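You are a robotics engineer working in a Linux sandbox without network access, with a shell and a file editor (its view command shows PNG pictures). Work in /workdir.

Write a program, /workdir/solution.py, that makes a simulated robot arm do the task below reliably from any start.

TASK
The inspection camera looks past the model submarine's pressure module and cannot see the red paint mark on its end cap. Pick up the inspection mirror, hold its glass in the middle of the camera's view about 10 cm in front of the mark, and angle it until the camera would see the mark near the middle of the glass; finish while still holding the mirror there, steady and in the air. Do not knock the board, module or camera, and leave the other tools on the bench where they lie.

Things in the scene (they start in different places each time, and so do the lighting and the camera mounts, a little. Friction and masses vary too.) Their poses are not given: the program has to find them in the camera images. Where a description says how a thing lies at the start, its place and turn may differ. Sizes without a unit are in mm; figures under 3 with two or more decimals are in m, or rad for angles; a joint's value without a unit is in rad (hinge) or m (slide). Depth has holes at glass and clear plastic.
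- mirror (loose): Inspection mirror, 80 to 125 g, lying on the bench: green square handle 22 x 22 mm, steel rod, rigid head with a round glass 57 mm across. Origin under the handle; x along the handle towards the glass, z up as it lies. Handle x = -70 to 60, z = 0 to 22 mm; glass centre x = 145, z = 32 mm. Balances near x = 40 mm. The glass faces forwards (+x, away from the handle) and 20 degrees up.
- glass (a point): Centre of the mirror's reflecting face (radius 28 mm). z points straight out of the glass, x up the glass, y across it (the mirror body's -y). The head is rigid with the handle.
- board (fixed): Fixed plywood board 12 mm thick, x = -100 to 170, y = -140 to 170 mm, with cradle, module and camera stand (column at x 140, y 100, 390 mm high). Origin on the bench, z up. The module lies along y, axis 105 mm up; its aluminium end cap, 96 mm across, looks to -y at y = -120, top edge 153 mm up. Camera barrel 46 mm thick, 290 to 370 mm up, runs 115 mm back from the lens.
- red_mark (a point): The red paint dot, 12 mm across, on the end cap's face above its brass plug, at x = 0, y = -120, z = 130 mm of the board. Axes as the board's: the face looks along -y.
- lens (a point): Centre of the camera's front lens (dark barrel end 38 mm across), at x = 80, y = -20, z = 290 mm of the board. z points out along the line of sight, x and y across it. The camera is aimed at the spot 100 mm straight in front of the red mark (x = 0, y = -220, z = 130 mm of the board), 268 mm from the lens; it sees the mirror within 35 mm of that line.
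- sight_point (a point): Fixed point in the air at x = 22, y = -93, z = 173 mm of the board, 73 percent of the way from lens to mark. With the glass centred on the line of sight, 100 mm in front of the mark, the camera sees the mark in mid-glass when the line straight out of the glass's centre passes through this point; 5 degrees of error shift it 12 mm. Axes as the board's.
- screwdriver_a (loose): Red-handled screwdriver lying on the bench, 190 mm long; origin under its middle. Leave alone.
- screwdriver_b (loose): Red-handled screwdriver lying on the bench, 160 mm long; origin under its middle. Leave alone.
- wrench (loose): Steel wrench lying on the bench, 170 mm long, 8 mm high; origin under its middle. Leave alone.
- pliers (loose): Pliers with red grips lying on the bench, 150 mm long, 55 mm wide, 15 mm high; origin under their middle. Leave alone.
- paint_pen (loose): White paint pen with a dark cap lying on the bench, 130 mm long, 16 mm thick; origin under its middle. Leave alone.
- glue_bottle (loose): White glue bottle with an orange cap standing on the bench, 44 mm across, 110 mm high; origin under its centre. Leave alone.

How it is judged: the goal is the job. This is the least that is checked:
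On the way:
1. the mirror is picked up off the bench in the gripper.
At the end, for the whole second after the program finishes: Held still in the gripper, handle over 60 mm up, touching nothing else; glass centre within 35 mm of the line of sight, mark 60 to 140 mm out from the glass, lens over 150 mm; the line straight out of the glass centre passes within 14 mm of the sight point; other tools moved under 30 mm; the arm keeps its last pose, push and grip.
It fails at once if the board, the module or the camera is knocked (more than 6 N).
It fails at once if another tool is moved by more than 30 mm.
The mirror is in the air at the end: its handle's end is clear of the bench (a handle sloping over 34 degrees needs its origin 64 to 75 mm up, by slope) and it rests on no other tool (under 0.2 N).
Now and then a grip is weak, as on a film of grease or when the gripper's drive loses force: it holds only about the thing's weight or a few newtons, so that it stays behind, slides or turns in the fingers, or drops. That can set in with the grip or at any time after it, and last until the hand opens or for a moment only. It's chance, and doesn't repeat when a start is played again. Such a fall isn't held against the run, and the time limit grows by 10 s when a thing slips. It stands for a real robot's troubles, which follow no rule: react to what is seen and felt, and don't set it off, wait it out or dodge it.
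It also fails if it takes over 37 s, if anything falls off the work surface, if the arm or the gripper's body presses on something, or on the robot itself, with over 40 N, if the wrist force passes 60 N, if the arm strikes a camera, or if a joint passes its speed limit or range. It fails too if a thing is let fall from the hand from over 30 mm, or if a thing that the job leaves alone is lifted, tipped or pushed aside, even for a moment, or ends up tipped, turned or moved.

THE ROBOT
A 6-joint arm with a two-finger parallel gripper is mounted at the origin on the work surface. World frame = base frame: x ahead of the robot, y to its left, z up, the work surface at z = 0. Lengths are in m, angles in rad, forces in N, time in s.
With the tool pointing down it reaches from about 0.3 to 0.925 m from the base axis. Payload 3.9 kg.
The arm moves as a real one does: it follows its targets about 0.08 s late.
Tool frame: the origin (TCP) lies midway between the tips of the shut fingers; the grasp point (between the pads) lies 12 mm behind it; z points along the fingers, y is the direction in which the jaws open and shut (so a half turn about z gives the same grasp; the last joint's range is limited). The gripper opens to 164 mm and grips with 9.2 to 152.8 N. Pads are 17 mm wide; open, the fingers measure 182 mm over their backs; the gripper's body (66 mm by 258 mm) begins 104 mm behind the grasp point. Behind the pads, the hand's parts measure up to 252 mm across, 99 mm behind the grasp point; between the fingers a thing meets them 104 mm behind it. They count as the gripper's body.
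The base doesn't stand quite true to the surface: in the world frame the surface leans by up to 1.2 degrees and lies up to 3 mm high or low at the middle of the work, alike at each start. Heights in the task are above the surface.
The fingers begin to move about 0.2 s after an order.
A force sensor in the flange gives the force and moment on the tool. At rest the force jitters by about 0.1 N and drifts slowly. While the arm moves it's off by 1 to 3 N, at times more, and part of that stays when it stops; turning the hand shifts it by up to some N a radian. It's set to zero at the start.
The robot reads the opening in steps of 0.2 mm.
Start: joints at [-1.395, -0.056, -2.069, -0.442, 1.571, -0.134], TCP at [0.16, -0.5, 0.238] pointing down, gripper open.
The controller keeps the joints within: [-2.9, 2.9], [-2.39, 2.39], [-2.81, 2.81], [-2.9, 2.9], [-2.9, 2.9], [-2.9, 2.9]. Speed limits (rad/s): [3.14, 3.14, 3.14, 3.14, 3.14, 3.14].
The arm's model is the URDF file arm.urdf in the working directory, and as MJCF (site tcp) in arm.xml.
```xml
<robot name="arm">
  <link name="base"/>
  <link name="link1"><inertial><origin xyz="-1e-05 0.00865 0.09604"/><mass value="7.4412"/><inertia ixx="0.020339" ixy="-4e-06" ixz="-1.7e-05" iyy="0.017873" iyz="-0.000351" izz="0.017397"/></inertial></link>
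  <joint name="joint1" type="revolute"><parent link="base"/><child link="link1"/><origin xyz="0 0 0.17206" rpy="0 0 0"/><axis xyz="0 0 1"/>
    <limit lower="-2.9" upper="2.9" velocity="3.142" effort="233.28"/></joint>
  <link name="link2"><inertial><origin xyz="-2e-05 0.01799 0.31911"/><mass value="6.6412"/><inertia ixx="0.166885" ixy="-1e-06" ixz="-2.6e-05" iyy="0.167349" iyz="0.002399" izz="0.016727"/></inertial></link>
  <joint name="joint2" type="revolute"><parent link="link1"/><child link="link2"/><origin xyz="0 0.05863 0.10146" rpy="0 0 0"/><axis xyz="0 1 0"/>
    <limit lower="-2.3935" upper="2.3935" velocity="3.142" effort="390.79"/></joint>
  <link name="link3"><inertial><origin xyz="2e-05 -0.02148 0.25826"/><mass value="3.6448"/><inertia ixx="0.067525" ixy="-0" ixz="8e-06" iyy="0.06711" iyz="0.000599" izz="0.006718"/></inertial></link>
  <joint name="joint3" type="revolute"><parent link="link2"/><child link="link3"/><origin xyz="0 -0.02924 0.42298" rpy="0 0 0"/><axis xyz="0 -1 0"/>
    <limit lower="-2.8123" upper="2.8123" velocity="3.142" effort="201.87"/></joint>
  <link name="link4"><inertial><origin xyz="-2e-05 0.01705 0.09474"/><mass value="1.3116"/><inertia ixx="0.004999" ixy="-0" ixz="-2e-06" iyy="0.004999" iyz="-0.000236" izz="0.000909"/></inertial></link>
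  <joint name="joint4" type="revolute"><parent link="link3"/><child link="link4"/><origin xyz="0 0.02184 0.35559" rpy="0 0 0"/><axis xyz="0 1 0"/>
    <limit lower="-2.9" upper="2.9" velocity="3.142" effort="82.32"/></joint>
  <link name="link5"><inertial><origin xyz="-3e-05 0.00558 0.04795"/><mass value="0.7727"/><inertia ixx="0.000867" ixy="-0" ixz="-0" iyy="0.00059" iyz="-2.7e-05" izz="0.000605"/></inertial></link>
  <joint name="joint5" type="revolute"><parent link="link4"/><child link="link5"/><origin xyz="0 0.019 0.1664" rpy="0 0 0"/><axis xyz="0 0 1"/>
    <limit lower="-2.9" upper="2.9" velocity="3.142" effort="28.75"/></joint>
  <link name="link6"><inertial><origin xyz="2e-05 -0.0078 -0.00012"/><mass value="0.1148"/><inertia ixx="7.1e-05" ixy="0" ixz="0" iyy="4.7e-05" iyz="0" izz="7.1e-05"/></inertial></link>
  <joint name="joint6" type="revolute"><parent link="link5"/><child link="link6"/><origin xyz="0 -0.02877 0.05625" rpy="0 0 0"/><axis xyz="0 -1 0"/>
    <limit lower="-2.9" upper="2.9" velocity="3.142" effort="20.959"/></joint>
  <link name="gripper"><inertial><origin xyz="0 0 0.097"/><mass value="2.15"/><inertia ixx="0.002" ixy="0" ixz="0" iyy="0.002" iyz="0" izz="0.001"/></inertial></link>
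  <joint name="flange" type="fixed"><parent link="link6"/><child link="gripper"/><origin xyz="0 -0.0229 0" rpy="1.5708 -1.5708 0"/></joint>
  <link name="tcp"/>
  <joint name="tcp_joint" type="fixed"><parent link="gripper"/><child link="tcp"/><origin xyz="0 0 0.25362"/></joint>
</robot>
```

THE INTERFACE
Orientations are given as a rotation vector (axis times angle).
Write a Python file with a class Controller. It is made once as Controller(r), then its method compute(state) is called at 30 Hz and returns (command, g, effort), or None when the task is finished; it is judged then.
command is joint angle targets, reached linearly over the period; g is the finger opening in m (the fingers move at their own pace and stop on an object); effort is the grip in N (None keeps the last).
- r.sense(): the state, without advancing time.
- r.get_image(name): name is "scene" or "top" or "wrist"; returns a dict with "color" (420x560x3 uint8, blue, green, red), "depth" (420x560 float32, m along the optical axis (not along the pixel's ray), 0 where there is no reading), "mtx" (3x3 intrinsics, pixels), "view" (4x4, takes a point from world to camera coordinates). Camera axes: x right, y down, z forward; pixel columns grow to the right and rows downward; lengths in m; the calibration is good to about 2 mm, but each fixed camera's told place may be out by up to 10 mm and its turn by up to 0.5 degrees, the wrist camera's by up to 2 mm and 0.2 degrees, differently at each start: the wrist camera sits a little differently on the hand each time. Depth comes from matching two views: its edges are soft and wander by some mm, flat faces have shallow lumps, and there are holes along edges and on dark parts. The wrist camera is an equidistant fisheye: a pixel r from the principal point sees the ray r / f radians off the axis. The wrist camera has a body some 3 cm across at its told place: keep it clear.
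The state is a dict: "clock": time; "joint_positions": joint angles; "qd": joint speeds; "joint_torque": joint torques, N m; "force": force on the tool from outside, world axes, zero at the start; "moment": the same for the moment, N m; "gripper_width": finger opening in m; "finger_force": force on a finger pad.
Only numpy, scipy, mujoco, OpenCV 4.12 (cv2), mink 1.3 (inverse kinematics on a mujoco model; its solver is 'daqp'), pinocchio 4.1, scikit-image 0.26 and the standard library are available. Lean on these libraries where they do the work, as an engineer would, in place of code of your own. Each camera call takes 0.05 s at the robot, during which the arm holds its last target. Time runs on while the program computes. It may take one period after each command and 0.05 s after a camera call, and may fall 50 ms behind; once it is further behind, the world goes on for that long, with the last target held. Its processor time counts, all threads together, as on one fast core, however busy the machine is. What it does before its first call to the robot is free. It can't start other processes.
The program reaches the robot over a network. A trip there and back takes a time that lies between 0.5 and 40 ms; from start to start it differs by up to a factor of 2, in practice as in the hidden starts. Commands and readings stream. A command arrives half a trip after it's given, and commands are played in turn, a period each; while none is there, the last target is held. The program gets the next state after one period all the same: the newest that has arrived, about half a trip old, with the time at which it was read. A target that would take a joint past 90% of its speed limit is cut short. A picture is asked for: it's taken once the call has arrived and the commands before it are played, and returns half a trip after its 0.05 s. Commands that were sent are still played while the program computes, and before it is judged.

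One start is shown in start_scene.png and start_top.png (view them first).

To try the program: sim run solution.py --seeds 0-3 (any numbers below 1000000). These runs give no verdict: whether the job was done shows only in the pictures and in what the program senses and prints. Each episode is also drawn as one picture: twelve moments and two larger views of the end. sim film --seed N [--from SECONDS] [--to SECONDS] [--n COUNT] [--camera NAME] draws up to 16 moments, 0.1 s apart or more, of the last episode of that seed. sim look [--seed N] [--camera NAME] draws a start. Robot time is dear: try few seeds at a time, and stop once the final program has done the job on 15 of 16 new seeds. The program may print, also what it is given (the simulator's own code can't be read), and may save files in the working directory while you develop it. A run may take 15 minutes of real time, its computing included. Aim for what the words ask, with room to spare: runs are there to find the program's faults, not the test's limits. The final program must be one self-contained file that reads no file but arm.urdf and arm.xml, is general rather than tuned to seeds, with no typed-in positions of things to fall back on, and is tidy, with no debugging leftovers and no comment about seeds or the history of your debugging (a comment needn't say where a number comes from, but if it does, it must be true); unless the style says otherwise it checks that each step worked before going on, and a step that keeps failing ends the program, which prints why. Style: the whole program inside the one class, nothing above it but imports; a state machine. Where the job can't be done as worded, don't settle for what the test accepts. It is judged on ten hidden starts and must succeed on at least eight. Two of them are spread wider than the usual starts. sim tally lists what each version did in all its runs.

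View /workdir/start_scene.png

View /workdir/start_top.png

```bash
cd /workdir; ls -la; cat arm.xml; sim --help; nproc
```

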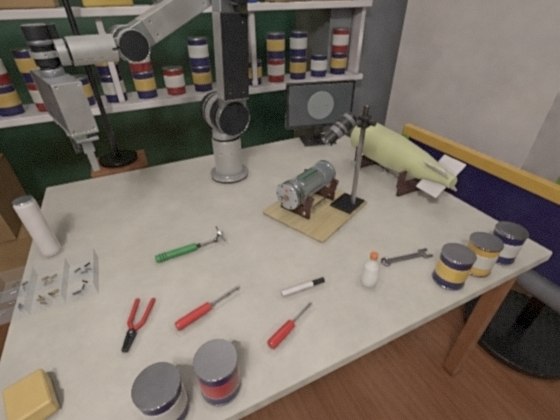

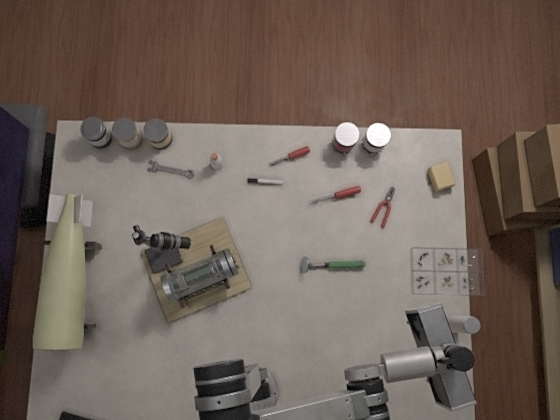

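```text
total 628
drwxr-xr-x  3 agent agent   4096 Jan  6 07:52 .
drwxr-xr-x 23 root  root    4096 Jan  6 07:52 ..
-rw-r--r--  1 agent agent   3058 Jan  1  1970 arm.urdf
-rw-r--r--  1 agent agent   2095 Jan  1  1970 arm.xml
drwxr-xr-x  2 agent agent   4096 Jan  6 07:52 pics
-rw-r--r--  1 agent agent 321008 Jan  1  1970 start_scene.png
-rw-r--r--  1 agent agent 297692 Jan  1  1970 start_top.png
<mujoco model="arm">
  <compiler angle="radian" eulerseq="XYZ"/>
  <worldbody>
    <body name="link1" pos="0 0 0.17206" euler="0 0 0">
      <joint name="joint1" axis="0 0 1" range="-2.9 2.9" armature="1.52"/>
      <inertial pos="-1e-05 0.00865 0.09604" mass="7.4412" fullinertia="0.020339 0.017873 0.017397 -4e-06 -1.7e-05 -0.000351"/>
      <body name="link2" pos="0 0.05863 0.10146" euler="0 0 0">
        <joint name="joint2" axis="0 1 0" range="-2.3935 2.3935" armature="2.82"/>
        <inertial pos="-2e-05 0.01799 0.31911" mass="6.6412" fullinertia="0.166885 0.167349 0.016727 -1e-06 -2.6e-05 0.002399"/>
        <body name="link3" pos="0 -0.02924 0.42298" euler="0 0 0">
          <joint name="joint3" axis="0 -1 0" range="-2.8123 2.8123" armature="0.999"/>
          <inertial pos="2e-05 -0.02148 0.25826" mass="3.6448" fullinertia="0.067525 0.06711 0.006718 -0 8e-06 0.000599"/>
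          <body name="link4" pos="0 0.02184 0.35559" euler="0 0 0">
            <joint name="joint4" axis="0 1 0" range="-2.9 2.9" armature="0.495"/>
            <inertial pos="-2e-05 0.01705 0.09474" mass="1.3116" fullinertia="0.004999 0.004999 0.000909 -0 -2e-06 -0.000236"/>
            <body name="link5" pos="0 0.019 0.1664" euler="0 0 0">
              <joint name="joint5" axis="0 0 1" range="-2.9 2.9" armature="0.155"/>
              <inertial pos="-3e-05 0.00558 0.04795" mass="0.7727" fullinertia="0.000867 0.00059 0.000605 -0 -0 -2.7e-05"/>
              <body name="link6" pos="0 -0.02877 0.05625" euler="0 0 0">
                <joint name="joint6" axis="0 -1 0" range="-2.9 2.9" armature="0.115"/>
                <inertial pos="2e-05 -0.0078 -0.00012" mass="0.1148" fullinertia="7.1e-05 4.7e-05 7.1e-05 0 0 0"/>
                <body name="gripper" pos="0 -0.0229 0" euler="1.5708 -1.5708 0">
                  <inertial pos="0 0 0.097" mass="2.15" diaginertia="0.002 0.002 0.001"/>
                  <site name="tcp" pos="0 0 0.25362"/>
                </body>
              </body>
            </body>
          </body>
        </body>
      </body>
    </body>
  </worldbody>
</mujoco>usage: sim [-h] {run,look,film,tally} ...

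positional arguments:
  {run,look,film,tally}

options:
  -h, --help            show this help message and exit
4
```

```bash
cd /workdir; for c in run look film tally; do sim $c --help; done; ls pics; python -V; python -c "import matplotlib" ; pip list 2>/dev/null | head -60
```

```text
usage: sim run [-h] [--seeds SEEDS] [--film] program

positional arguments:
  program

options:
  -h, --help     show this help message and exit
  --seeds SEEDS
  --film
usage: sim look [-h] [--seed SEED] [--camera CAMERA]

options:
  -h, --help       show this help message and exit
  --seed SEED
  --camera CAMERA
usage: sim film [-h] [--seed SEED] [--from START] [--to STOP] [--n N]
                [--camera CAMERA]

options:
  -h, --help       show this help message and exit
  --seed SEED
  --from START
  --to STOP
  --n N
  --camera CAMERA
usage: sim tally [-h] [program]

positional arguments:
  program

options:
  -h, --help  show this help message and exit
Python 3.13.15
Traceback (most recent call last):
  File "<string>", line 1, in <module>
    import matplotlib
ModuleNotFoundError: No module named 'matplotlib'
```

```bash
cd /workdir; for s in 0 1 2 3 4 5; do sim look --seed $s; done; sim look --seed 0 --camera wrist; ls pics
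```

```text
picture: /workdir/pics/look_1.png
picture: /workdir/pics/look_2.png
picture: /workdir/pics/look_3.png
picture: /workdir/pics/look_4.png
picture: /workdir/pics/look_5.png
picture: /workdir/pics/look_6.png
picture: /workdir/pics/look_7.png
look_1.png
look_2.png
look_3.png
look_4.png
look_5.png
look_6.png
look_7.png
```

```bash
cd /workdir; python -c "
import cv2,numpy as np
ims=[cv2.imread(f'pics/look_{i}.png') for i in range(1,8)]
print([i.shape for i in ims])
"
```

View /workdir/pics/look_1.png

View /workdir/pics/look_7.png

```text
[(420, 560, 3), (420, 560, 3), (420, 560, 3), (420, 560, 3), (420, 560, 3), (420, 560, 3), (420, 560, 3)]
```

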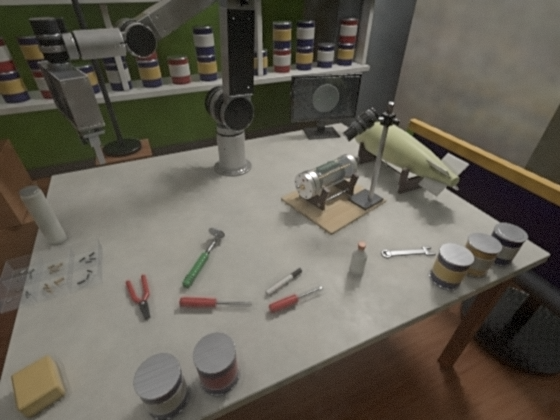

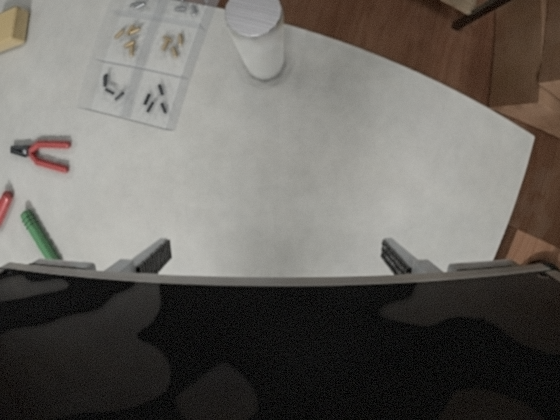

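```bash
cd /workdir; for s in 0 1 2 3 4 5 6 7 8 9 10 11; do sim look --seed $s --camera top; done >/dev/null; python -c "
import cv2,numpy as np
ims=[cv2.imread(f'pics/look_{i}.png')[100:] for i in range(8,20)]
cv2.imwrite('m.png',np.vstack([np.hstack(ims[i:i+3]) for i in range(0,12,3)]))
"
```

View /workdir/m.png

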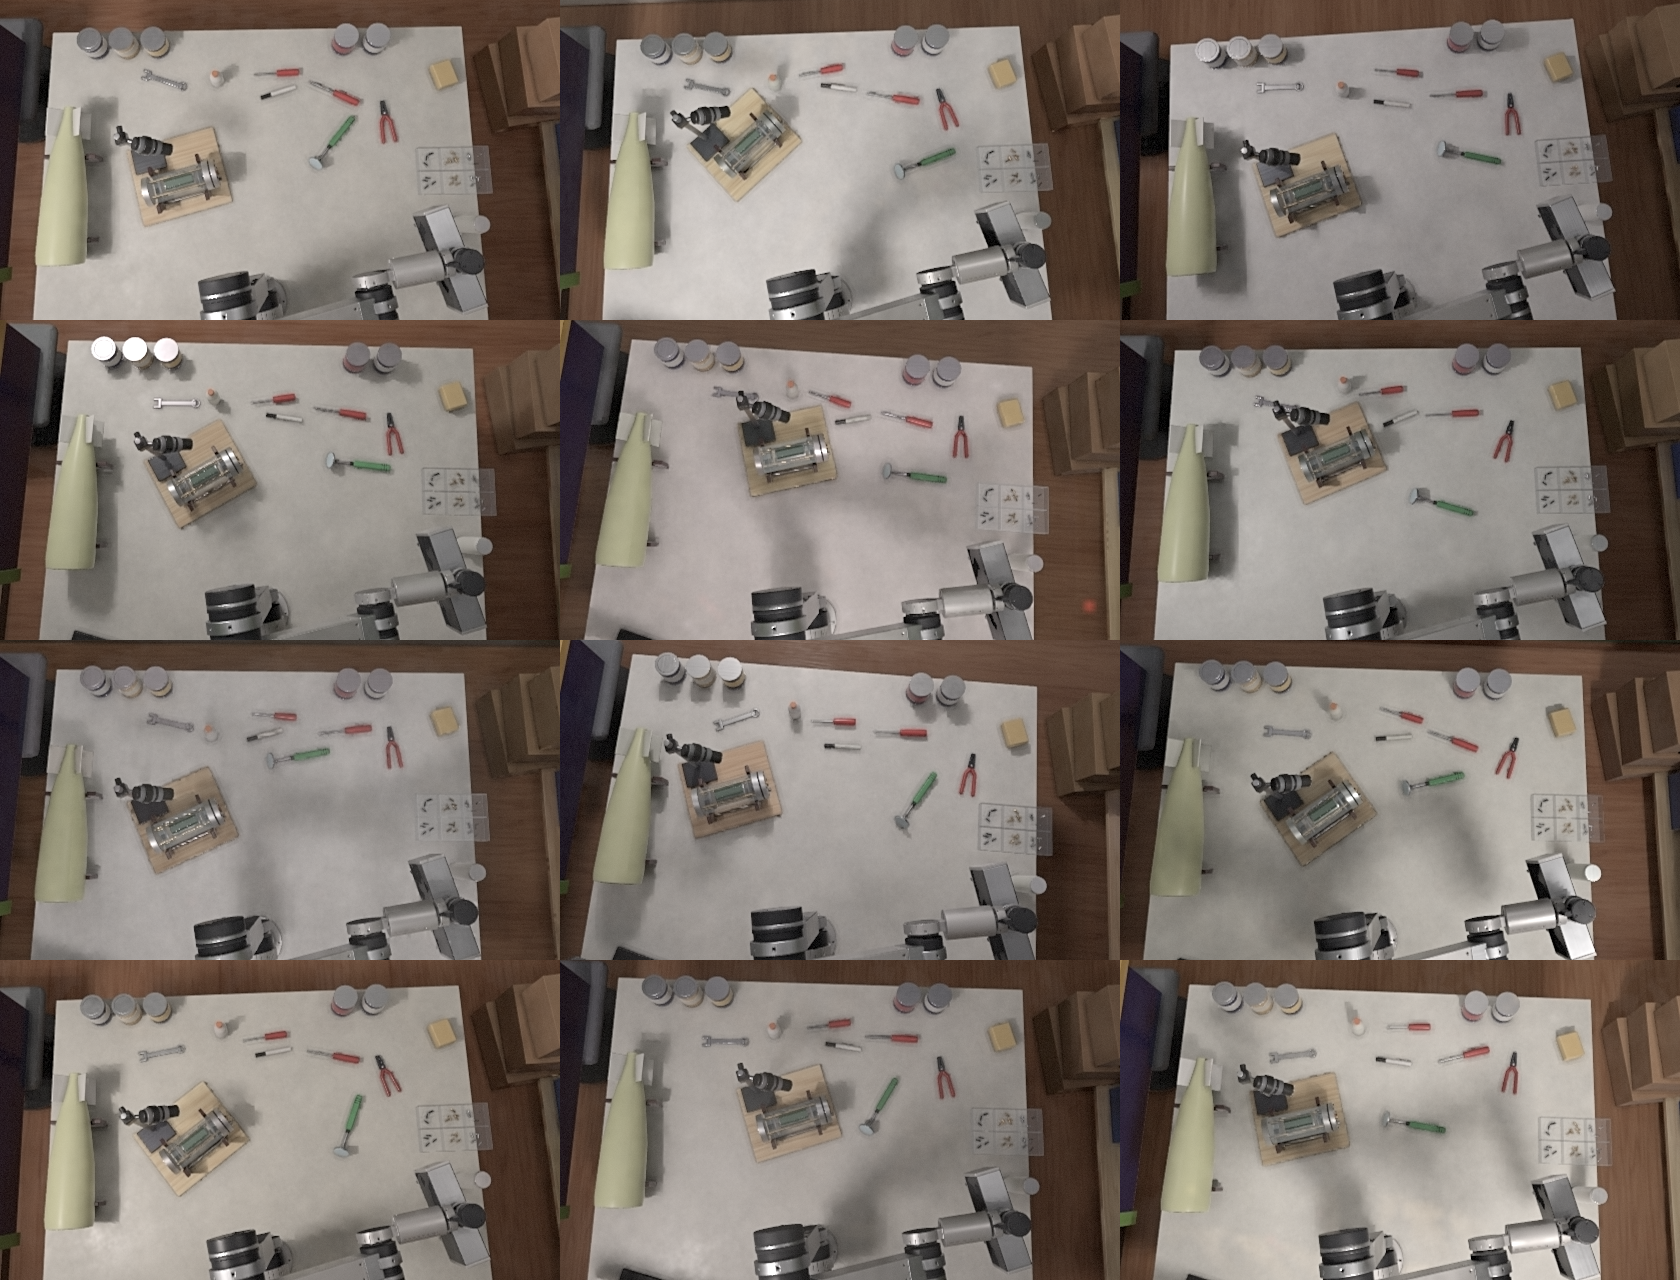

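```bash
cd /workdir; mkdir -p dev data; cat > dev/probe0.py <<'E'
import numpy as np, pickle, time, os
class Controller:
    def __init__(s, r):
        s.r=r; s.n=0
    def compute(s, st):
        if s.n==0:
            d={k:s.r.get_image(k) for k in ('scene','top','wrist')}
            d['state']=st
            print(st, s.r.sense()['clock'])
            for k in ('scene','top','wrist'):
                print(k,d[k].keys(),d[k]['mtx'].round(1).tolist(),np.linalg.inv(d[k]['view']).round(3).tolist())
            i=len([f for f in os.listdir('/workdir/data') if f.startswith('p0')])
            pickle.dump(d,open(f'/workdir/data/p0_{i}.pkl','wb'))
        return None
E
sim run dev/probe0.py --seeds 0-1; ls data
```

```text
seed 0: ran (1.51 s)
  peaks (forces smoothed over 0.04 s; joint_speed as a share of its limit): {'wrist_N': 0.04, 'joint_speed': 0.0}
  printed:
    {'clock': 0.0, 'joint_positions': array([-1.39520292, -0.05598855, -2.0695336 , -0.44137476,  1.57080276,
           -0.13421773]), 'qd': array([ 0.00143695, -0.00080113, -0.0032358 , -0.0012324 , -0.00232997,
           -0.00047589]), 'joint_torque': array([-2.67191543e-01, -2.61572183e+01,  2.97372061e+01, -7.86243696e+00,
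           -2.73258134e-02,  1.40341628e-02]), 'force': array([0., 0., 0.]), 'moment': array([-5.65933526e-05, -7.96286552e-04,  4.81682016e-04]), 'finger_force': 0.0, 'gripper_width': 0.16397599999999998} 0.2
    scene dict_keys(['color', 'depth', 'mtx', 'view']) [[310.7, 0.0, 278.5], [0.0, 310.7, 211.4], [0.0, 0.0, 1.0]] [[0.415, 0.552, -0.723, 1.229], [0.91, -0.234, 0.343, -0.343], [0.02, -0.8, -0.599, 0.71], [0.0, 0.0, 0.0, 1.0]]
    top dict_keys(['color', 'depth', 'mtx', 'view']) [[533.0, 0.0, 273.3], [0.0, 533.0, 212.1], [0.0, 0.0, 1.0]] [[-0.023, -0.979, 0.202, 0.26], [-1.0, 0.026, 0.011, -0.075], [-0.016, -0.202, -0.979, 1.857], [0.0, 0.0, 0.0, 1.0]]
    wrist dict_keys(['color', 'depth', 'mtx', 'view']) [[325.2, 0.0, 286.3], [0.0, 325.2, 214.0], [0.0, 0.0, 1.0]] [[-0.952, -0.296, -0.071, 0.177], [-0.305, 0.927, 0.221, -0.579], [0.0, 0.232, -0.973, 0.472], [0.0, 0.0, 0.0, 1.0]]
seed 1: ran (1.52 s)
  peaks (forces smoothed over 0.04 s; joint_speed as a share of its limit): {'wrist_N': 0.04, 'joint_speed': 0.0}
  printed:
    {'clock': 0.0, 'joint_positions': array([-1.39519472, -0.05598103, -2.06954504, -0.44138292,  1.57080508,
           -0.13419604]), 'qd': array([-0.00054873,  0.00059863, -0.00281229, -0.00015684,  0.00319554,
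            0.00202957]), 'joint_torque': array([-2.59574437e-01, -2.62032789e+01,  2.97545910e+01, -7.85722054e+00,
            1.14892601e-02,  3.26939876e-02]), 'force': array([0., 0., 0.]), 'moment': array([0.00922941, 0.00615259, 0.00347774]), 'finger_force': 0.0, 'gripper_width': 0.16397599999999998} 0.2167
    scene dict_keys(['color', 'depth', 'mtx', 'view']) [[310.7, 0.0, 278.5], [0.0, 310.7, 211.4], [0.0, 0.0, 1.0]] [[0.444, 0.518, -0.731, 1.234], [0.896, -0.234, 0.378, -0.363], [0.024, -0.823, -0.568, 0.667], [0.0, 0.0, 0.0, 1.0]]
    top dict_keys(['color', 'depth', 'mtx', 'view']) [[533.0, 0.0, 273.3], [0.0, 533.0, 212.1], [0.0, 0.0, 1.0]] [[-0.034, -0.978, 0.207, 0.238], [-0.999, 0.039, 0.018, -0.063], [-0.026, -0.207, -0.978, 1.875], [0.0, 0.0, 0.0, 1.0]]
    wrist dict_keys(['color', 'depth', 'mtx', 'view']) [[325.2, 0.0, 286.3], [0.0, 325.2, 214.0], [0.0, 0.0, 1.0]] [[-0.952, -0.296, -0.071, 0.177], [-0.305, 0.927, 0.221, -0.579], [0.0, 0.232, -0.973, 0.472], [0.0, 0.0, 0.0, 1.0]]
2 run
p0_0.pkl
p0_1.pkl
```

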